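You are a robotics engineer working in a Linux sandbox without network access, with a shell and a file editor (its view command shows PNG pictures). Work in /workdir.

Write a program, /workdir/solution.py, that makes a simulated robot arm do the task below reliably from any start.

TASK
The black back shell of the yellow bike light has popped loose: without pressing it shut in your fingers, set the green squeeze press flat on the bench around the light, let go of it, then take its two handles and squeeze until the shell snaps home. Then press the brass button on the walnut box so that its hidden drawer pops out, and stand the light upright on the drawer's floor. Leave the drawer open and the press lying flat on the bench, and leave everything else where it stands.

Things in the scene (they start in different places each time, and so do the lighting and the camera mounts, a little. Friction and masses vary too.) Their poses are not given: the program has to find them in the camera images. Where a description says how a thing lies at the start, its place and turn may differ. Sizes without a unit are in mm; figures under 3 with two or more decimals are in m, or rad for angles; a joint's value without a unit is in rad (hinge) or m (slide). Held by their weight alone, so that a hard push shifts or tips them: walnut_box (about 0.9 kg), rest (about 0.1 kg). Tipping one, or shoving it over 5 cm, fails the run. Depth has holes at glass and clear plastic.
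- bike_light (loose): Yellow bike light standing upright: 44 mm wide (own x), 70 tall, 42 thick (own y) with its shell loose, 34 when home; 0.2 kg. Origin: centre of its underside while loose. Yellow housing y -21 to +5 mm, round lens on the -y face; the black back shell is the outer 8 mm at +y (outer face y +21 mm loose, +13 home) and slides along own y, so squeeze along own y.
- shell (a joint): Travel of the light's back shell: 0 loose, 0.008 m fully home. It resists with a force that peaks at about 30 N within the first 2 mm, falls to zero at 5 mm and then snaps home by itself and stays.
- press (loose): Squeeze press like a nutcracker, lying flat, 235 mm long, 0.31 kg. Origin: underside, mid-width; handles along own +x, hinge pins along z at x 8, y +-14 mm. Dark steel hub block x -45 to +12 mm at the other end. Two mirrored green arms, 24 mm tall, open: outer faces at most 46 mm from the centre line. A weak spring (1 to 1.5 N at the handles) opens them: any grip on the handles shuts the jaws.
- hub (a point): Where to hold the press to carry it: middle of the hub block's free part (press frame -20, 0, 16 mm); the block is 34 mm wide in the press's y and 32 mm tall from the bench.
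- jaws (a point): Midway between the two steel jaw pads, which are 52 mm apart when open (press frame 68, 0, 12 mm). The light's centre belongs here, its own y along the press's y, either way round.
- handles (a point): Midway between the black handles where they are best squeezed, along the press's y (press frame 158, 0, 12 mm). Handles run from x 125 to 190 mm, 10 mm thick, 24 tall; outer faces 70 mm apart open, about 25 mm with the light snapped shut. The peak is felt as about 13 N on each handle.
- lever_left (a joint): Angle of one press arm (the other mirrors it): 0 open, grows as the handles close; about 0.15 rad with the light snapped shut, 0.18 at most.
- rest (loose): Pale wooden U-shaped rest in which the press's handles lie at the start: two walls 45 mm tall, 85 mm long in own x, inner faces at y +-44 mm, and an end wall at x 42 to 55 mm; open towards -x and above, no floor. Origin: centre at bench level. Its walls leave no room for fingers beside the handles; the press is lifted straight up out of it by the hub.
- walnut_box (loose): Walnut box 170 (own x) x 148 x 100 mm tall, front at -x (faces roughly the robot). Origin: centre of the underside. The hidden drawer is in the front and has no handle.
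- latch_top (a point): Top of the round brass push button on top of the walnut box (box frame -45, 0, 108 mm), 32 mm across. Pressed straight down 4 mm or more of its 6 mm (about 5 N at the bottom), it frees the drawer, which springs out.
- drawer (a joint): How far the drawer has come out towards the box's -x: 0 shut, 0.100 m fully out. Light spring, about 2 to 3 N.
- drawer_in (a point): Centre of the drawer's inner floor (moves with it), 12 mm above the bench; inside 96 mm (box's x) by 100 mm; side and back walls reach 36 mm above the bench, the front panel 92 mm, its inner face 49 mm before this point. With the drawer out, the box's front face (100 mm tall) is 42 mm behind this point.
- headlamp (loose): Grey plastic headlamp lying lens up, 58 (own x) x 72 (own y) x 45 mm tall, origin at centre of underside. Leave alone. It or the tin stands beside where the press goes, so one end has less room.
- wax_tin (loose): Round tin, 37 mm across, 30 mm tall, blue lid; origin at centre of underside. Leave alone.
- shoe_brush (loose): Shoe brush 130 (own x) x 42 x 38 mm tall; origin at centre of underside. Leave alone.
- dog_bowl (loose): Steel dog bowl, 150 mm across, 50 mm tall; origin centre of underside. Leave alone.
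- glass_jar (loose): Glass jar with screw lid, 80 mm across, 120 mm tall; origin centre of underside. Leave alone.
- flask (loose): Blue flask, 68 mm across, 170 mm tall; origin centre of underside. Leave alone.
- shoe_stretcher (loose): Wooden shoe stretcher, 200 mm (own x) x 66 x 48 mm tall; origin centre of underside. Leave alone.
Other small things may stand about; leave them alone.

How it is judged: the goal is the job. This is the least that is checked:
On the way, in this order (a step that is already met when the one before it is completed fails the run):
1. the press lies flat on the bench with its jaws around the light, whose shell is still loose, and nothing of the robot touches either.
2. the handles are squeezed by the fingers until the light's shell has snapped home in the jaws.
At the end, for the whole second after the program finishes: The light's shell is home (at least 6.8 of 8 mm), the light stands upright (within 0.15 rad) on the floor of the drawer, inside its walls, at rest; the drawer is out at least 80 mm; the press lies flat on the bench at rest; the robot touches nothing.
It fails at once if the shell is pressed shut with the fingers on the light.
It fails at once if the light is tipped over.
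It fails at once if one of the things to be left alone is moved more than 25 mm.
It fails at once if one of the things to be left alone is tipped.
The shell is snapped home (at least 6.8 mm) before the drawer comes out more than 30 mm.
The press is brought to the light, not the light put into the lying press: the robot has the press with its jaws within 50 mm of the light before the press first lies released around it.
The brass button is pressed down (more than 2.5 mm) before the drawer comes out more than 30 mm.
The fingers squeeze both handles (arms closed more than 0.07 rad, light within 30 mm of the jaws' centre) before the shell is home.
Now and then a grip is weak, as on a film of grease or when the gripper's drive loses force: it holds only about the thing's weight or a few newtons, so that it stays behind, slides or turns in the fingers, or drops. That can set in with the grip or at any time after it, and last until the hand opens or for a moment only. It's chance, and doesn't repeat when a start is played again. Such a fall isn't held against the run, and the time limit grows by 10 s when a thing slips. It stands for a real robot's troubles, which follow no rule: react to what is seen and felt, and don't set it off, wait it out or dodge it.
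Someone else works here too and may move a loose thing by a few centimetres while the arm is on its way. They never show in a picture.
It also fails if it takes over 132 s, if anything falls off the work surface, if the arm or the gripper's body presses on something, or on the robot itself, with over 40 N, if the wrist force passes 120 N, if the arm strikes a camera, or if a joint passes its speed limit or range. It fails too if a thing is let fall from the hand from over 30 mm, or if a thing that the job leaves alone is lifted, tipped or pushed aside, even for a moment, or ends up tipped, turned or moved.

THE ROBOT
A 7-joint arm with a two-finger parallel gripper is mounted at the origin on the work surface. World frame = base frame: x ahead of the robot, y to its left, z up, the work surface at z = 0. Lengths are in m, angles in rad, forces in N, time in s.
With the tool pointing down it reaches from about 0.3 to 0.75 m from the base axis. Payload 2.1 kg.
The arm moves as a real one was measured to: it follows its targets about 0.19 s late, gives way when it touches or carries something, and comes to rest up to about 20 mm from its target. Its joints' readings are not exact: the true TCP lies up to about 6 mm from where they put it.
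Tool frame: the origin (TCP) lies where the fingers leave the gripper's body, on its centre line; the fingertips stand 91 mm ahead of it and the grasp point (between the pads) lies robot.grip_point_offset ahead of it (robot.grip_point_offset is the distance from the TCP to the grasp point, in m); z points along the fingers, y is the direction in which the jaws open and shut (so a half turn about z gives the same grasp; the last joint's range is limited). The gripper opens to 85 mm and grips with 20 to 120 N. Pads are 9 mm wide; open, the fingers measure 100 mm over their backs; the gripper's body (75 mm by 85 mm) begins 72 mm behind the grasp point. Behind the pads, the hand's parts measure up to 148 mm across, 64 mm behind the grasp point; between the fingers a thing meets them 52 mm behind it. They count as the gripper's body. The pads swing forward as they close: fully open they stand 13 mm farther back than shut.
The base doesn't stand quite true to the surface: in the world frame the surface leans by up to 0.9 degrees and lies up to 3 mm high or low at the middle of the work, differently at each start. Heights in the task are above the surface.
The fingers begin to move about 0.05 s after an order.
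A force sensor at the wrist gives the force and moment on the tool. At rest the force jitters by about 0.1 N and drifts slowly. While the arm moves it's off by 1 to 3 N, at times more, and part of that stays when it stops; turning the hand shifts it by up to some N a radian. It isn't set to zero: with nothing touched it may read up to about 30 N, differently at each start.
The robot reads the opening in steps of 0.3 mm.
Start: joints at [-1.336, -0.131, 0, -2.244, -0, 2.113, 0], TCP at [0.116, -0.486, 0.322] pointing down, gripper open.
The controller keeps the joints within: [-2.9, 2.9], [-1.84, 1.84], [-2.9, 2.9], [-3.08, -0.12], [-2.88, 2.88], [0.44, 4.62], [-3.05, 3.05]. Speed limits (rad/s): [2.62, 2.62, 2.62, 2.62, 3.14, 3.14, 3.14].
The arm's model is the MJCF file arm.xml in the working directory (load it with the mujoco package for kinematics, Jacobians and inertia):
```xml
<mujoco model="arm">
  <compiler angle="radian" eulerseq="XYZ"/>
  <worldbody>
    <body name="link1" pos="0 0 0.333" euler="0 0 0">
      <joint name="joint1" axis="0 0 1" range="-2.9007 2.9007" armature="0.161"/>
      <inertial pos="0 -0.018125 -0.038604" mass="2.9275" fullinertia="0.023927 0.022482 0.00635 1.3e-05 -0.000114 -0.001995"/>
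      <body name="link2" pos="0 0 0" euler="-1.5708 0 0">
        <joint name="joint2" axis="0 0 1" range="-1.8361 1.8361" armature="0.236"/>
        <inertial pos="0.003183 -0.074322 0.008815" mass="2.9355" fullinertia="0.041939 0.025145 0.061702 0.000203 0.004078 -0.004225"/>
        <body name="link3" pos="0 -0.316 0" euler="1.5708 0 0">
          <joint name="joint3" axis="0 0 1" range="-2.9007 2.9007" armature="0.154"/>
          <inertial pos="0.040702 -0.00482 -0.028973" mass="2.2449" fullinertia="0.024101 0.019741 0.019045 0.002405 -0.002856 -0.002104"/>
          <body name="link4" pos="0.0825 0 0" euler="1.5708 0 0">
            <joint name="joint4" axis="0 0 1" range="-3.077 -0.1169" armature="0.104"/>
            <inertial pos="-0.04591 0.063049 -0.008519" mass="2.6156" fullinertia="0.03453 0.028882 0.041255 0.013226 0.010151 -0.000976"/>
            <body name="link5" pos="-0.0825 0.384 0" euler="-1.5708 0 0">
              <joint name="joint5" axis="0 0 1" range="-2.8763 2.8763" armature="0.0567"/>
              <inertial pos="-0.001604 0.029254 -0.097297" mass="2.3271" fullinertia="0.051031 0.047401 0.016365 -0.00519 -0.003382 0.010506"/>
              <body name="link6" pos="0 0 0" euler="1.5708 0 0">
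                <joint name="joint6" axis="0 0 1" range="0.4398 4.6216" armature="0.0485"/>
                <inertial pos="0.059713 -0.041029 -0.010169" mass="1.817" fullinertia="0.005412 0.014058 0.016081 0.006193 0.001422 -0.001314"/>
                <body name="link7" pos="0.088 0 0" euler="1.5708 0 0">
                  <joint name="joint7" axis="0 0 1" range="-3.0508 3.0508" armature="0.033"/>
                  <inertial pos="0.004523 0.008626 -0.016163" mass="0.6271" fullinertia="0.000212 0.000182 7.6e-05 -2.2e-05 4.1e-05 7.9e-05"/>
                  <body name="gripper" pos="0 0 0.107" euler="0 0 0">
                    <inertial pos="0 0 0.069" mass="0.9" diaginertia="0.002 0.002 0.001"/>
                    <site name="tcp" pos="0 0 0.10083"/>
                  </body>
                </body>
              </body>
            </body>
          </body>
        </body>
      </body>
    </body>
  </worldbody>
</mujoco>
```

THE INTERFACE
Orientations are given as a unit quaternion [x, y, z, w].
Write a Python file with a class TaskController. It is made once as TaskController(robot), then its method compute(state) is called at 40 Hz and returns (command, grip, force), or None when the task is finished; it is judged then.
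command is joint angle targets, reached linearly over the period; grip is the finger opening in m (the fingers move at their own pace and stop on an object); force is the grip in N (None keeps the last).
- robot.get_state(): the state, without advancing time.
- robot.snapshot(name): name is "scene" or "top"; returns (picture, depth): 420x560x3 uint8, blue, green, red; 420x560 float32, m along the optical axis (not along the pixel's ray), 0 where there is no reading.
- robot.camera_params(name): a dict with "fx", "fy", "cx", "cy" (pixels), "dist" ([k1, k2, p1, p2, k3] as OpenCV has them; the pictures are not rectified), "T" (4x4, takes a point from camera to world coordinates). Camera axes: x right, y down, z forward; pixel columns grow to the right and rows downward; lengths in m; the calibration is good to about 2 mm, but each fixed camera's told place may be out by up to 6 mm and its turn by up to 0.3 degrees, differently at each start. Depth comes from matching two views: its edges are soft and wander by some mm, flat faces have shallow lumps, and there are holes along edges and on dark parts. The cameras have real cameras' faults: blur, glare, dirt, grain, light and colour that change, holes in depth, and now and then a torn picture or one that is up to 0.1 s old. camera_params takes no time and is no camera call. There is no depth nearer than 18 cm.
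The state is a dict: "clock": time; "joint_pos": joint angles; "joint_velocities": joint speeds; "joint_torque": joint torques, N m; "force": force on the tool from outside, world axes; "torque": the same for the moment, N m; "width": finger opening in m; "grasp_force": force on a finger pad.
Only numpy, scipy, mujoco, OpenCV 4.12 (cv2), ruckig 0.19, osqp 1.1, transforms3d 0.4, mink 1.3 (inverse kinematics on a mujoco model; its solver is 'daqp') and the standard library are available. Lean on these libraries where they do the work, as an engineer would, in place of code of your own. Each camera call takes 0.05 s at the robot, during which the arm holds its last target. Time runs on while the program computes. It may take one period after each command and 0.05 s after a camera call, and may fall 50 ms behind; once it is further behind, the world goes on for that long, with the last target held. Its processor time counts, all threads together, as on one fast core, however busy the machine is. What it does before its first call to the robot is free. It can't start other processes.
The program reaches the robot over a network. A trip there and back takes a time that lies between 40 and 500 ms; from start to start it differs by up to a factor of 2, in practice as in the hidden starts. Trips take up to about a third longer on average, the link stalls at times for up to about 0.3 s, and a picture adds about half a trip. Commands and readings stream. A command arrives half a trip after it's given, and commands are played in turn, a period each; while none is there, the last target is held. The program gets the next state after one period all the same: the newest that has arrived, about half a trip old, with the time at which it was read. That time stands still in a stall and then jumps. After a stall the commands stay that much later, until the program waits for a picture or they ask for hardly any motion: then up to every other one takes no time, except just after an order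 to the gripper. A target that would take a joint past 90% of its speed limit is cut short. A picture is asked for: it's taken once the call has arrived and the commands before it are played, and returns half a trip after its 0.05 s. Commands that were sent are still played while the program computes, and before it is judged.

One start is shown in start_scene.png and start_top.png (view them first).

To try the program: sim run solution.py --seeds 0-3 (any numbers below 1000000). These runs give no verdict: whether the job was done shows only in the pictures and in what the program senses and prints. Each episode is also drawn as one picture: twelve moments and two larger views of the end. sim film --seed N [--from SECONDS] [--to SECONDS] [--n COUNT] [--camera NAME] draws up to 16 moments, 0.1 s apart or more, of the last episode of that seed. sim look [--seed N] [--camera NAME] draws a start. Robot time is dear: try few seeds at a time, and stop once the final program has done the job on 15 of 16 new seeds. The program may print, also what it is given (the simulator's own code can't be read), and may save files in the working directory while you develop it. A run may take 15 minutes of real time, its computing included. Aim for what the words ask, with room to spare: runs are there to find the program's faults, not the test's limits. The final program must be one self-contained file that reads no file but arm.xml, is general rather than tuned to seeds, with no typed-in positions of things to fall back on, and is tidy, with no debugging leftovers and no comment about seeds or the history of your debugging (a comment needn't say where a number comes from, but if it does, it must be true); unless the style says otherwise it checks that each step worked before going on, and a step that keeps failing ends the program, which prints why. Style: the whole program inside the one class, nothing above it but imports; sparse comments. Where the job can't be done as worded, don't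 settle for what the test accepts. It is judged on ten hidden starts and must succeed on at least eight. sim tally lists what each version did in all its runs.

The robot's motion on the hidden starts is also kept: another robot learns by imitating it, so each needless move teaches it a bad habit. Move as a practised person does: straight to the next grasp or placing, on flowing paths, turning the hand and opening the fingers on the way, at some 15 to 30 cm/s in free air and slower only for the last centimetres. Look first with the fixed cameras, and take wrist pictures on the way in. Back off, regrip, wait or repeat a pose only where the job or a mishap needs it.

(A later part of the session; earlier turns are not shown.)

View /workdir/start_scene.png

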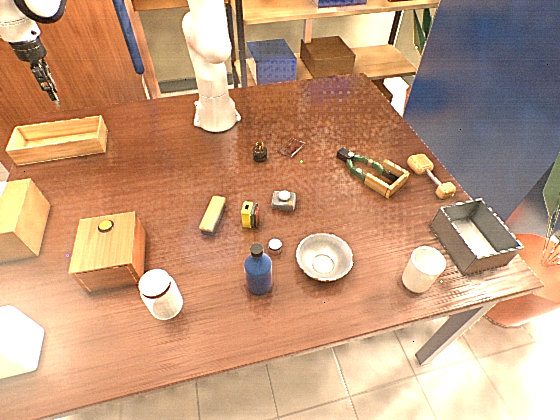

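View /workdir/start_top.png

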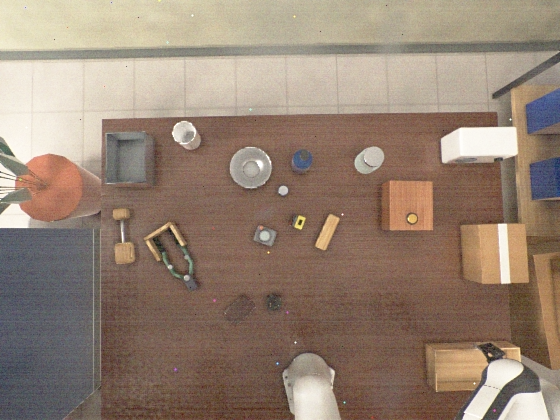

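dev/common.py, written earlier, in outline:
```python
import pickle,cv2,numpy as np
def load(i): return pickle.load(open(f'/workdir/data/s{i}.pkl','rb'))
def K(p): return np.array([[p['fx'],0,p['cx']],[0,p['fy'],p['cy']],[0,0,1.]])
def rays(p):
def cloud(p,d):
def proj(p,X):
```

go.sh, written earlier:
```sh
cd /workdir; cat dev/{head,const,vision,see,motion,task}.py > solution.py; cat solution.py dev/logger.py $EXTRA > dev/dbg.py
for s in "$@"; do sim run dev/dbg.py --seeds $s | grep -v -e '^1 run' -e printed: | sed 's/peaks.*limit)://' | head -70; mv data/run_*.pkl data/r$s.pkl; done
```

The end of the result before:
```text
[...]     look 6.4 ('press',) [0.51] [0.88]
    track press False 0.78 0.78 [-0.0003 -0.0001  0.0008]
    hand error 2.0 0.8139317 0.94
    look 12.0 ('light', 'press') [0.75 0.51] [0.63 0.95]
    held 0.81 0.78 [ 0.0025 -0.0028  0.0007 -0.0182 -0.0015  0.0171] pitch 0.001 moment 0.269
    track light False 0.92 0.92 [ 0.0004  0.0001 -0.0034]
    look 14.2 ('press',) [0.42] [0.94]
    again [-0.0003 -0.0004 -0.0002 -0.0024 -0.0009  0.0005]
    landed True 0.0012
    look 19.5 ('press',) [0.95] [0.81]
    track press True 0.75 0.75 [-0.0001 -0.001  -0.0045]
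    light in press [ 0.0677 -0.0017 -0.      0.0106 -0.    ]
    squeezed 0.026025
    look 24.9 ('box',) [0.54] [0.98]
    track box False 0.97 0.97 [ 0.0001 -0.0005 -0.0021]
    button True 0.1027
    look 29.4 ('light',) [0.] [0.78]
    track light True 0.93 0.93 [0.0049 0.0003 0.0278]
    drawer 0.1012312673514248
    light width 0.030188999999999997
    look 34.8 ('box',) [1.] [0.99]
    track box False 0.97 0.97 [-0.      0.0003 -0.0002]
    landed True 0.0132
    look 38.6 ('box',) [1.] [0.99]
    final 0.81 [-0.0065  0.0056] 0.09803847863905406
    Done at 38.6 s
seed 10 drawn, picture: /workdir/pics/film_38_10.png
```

```bash
cd /workdir; cat > dev/mo.py <<'E'
from common import *
import sys
ser=[]
for f in sys.argv[1:]:
    L=pickle.load(open(f'data/r{f}.pkl','rb'))['L']; k=[i for i,l in enumerate(L) if l['load'][0]>.3]; w0=L[k[0]-40]['w']; L=L[k[0]:k[-1]+1]
    t=np.arange(len(L))/40; M=np.array([(l['w']-w0)[3:]@l['hand'][:3,:2] for l in L]); z=np.array([l['hand'][2,3] for l in L])
    ser.append((f,t,np.c_[np.clip(M,-.3,.3),z*2,[l['st']['grasp_force']/400 for l in L]]))
plot(ser,'pics/p.png',H=200)
E
python dev/mo.py 0 10 13 2 4 6
```

View /workdir/pics/p.png

```bash
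cd /workdir; bash dev/go.sh 11 12
```

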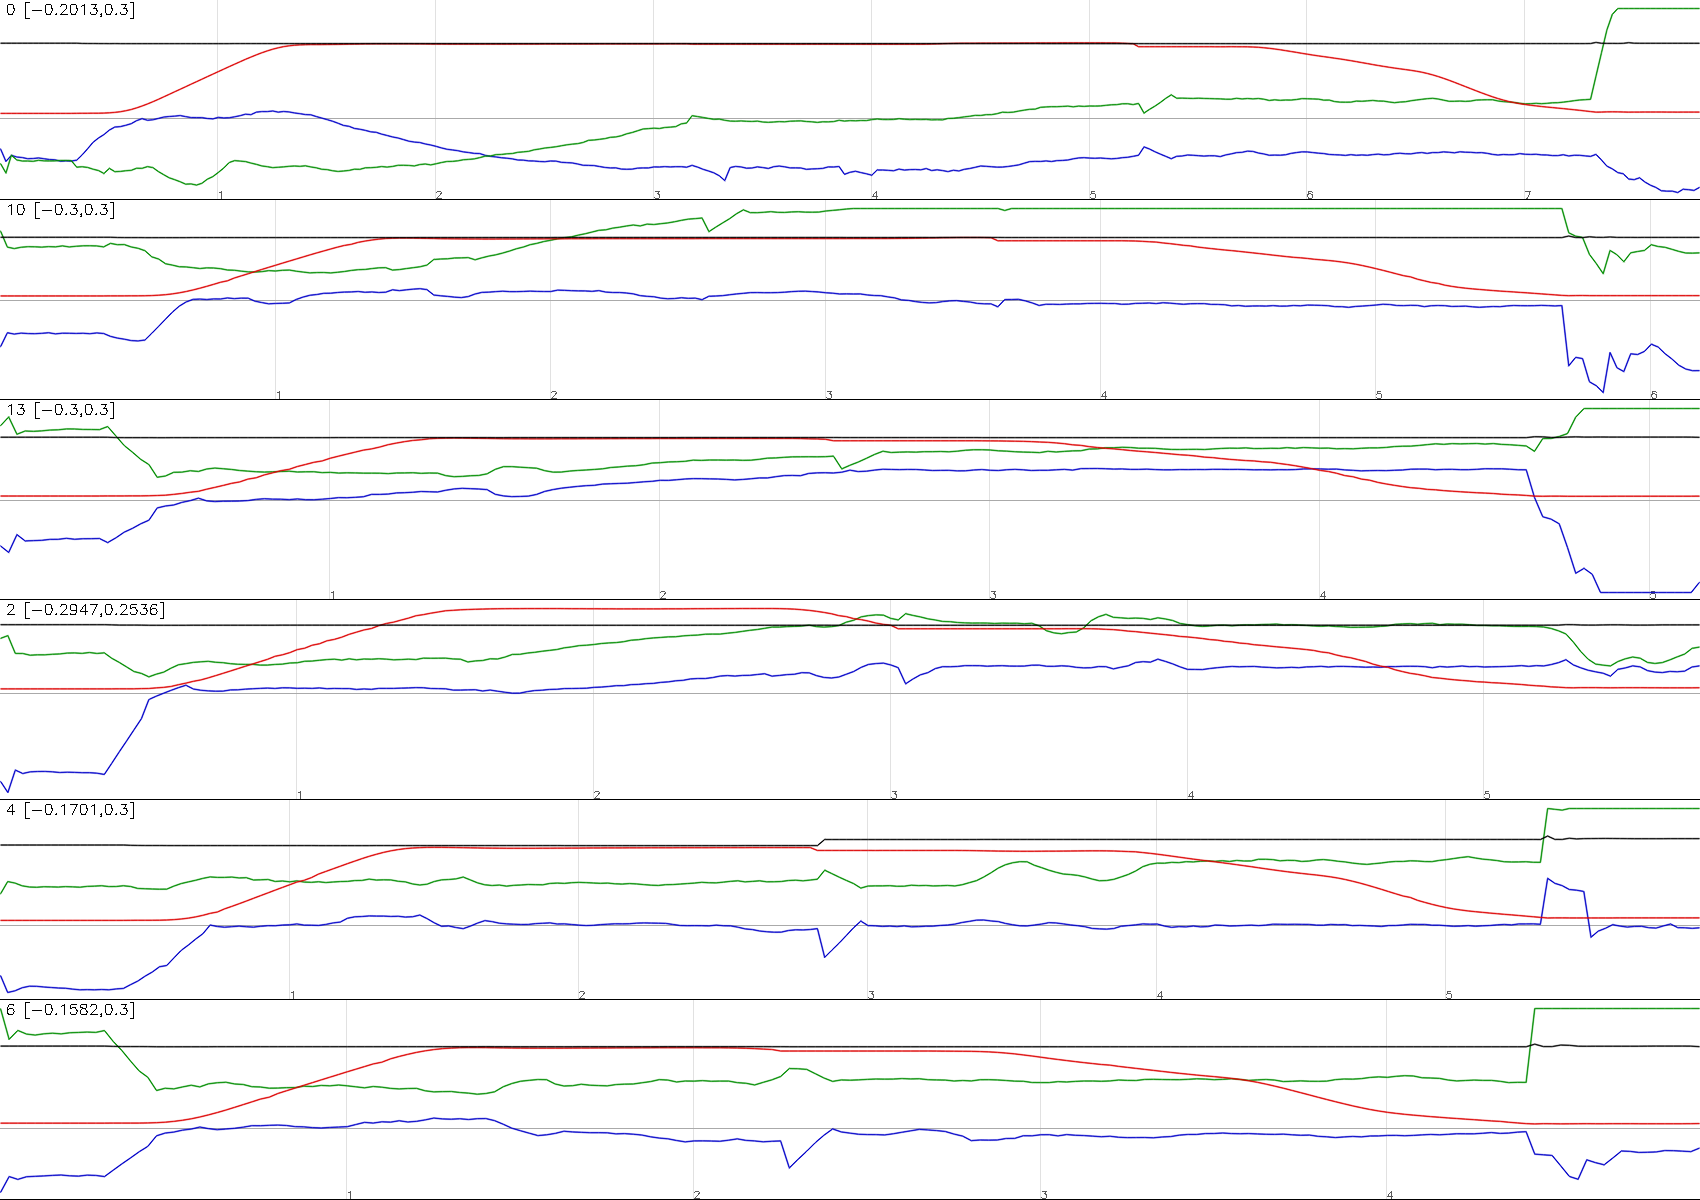

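```text
seed 11: ran (40.27 s, 2.01 s of it while the program computed)
   {'wrist_N': 12.19, 'joint_speed': 0.31}
    plan 0.11 room 0.0191 [-0.068  0.     0.     0.    -0.   ] 0.158 flip 0 turn 0.25
    look 6.4 ('press',) [0.6] [0.87]
    track press False 0.76 0.76 [ 0.0003  0.0001 -0.0084]
    hand error -8.5 0.9168266 0.9
    look 12.4 ('light', 'press') [0.98 0.66] [0.53 0.97]
    held 0.8 0.79 [ 0.0024  0.0085 -0.0023  0.0253  0.0352  0.0018] pitch 0.036 moment 0.107
    track light False 0.84 0.84 [-0.0001 -0.0002 -0.0125]
    landed True 0.0001
    look 17.9 ('press',) [0.03] [0.56]
    track press True 0.67 0.67 [-0.0029 -0.0007 -0.0143]
    light in press [0.0662 0.0013 0.     0.0543 0.    ]
    squeezed 0.026719
    look 24.6 ('box',) [0.51] [0.99]
    track box False 0.97 0.97 [-0.0001 -0.0003  0.0014]
    button True 0.0998
    look 29.5 ('light',) [0.] [0.92]
    track light True 0.97 0.97 [ 0.0002  0.0018 -0.0163]
    drawer 0.1017535562984415
    light width 0.029841999999999997
    look 34.8 ('box',) [0.95] [0.99]
    track box False 0.97 0.97 [ 0.0002 -0.      0.0009]
    landed True 0.0116
    look 38.7 ('box',) [0.95] [0.99]
    final 0.85 [0.0006 0.0029] 0.10066083821837164
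    Done at 38.7 s
seed 11 drawn, picture: /workdir/pics/film_39_11.png
seed 12: ran (47.34 s, 2.12 s of it while the program computed)
   {'wrist_N': 14.66, 'joint_speed': 0.54}
    plan 9.63 room 0.0 [-0.068  0.     0.     0.    -0.   ] 0.14300000000000002 flip 0 turn 0.14
    The press has no room round the light; shifting the light first
    look 6.1 ('light',) [0.] [0.79]
    track light False 0.94 0.94 [-0.0015 -0.0001 -0.0033]
    light width 0.042681
    landed True 0.0
    plan 0.73 room 0.0164 [-0.068  0.     0.     0.    -0.   ] 0.14300000000000002 flip 0 turn 0.14
    look 13.9 ('press',) [0.87] [0.89]
    track press False 0.77 0.77 [-0.0001 -0.0001  0.0038]
    hand error 5.5 0.88267285 0.96
    look 19.5 ('light', 'press') [0.95 0.62] [0.87 1.  ]
    held 0.8 0.8 [ 0.0023 -0.0007  0.0016  0.0115  0.0154 -0.0023] pitch 0.016 moment 0.070
    track light True 0.96 0.96 [-0.0016 -0.002  -0.0079]
    landed True 0.002
    look 24.9 ('press',) [0.04] [0.72]
    track press True 0.68 0.68 [-0.0007 -0.0006 -0.0078]
    light in press [ 0.0667  0.0019 -0.      0.0352  0.    ]
    squeezed 0.030188999999999997
    look 31.6 ('box',) [0.23] [0.99]
    track box False 0.96 0.96 [-0.0004  0.0001  0.0013]
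    button True 0.1045
    look 36.3 ('light',) [0.] [0.93]
    track light True 0.96 0.96 [ 0.0002  0.0017 -0.0001]
    drawer 0.10115974253373454
    light width 0.030535999999999997
    look 41.9 ('box',) [0.7] [0.99]
    track box False 0.97 0.97 [-0.0002  0.0002 -0.0038]
    landed True 0.0118
    look 45.8 ('box',) [0.69] [0.99]
    final 0.77 [ 0.0036 -0.0047] 0.09784379921301369
    Done at 45.8 s
seed 12 drawn, picture: /workdir/pics/film_40_12.png
```

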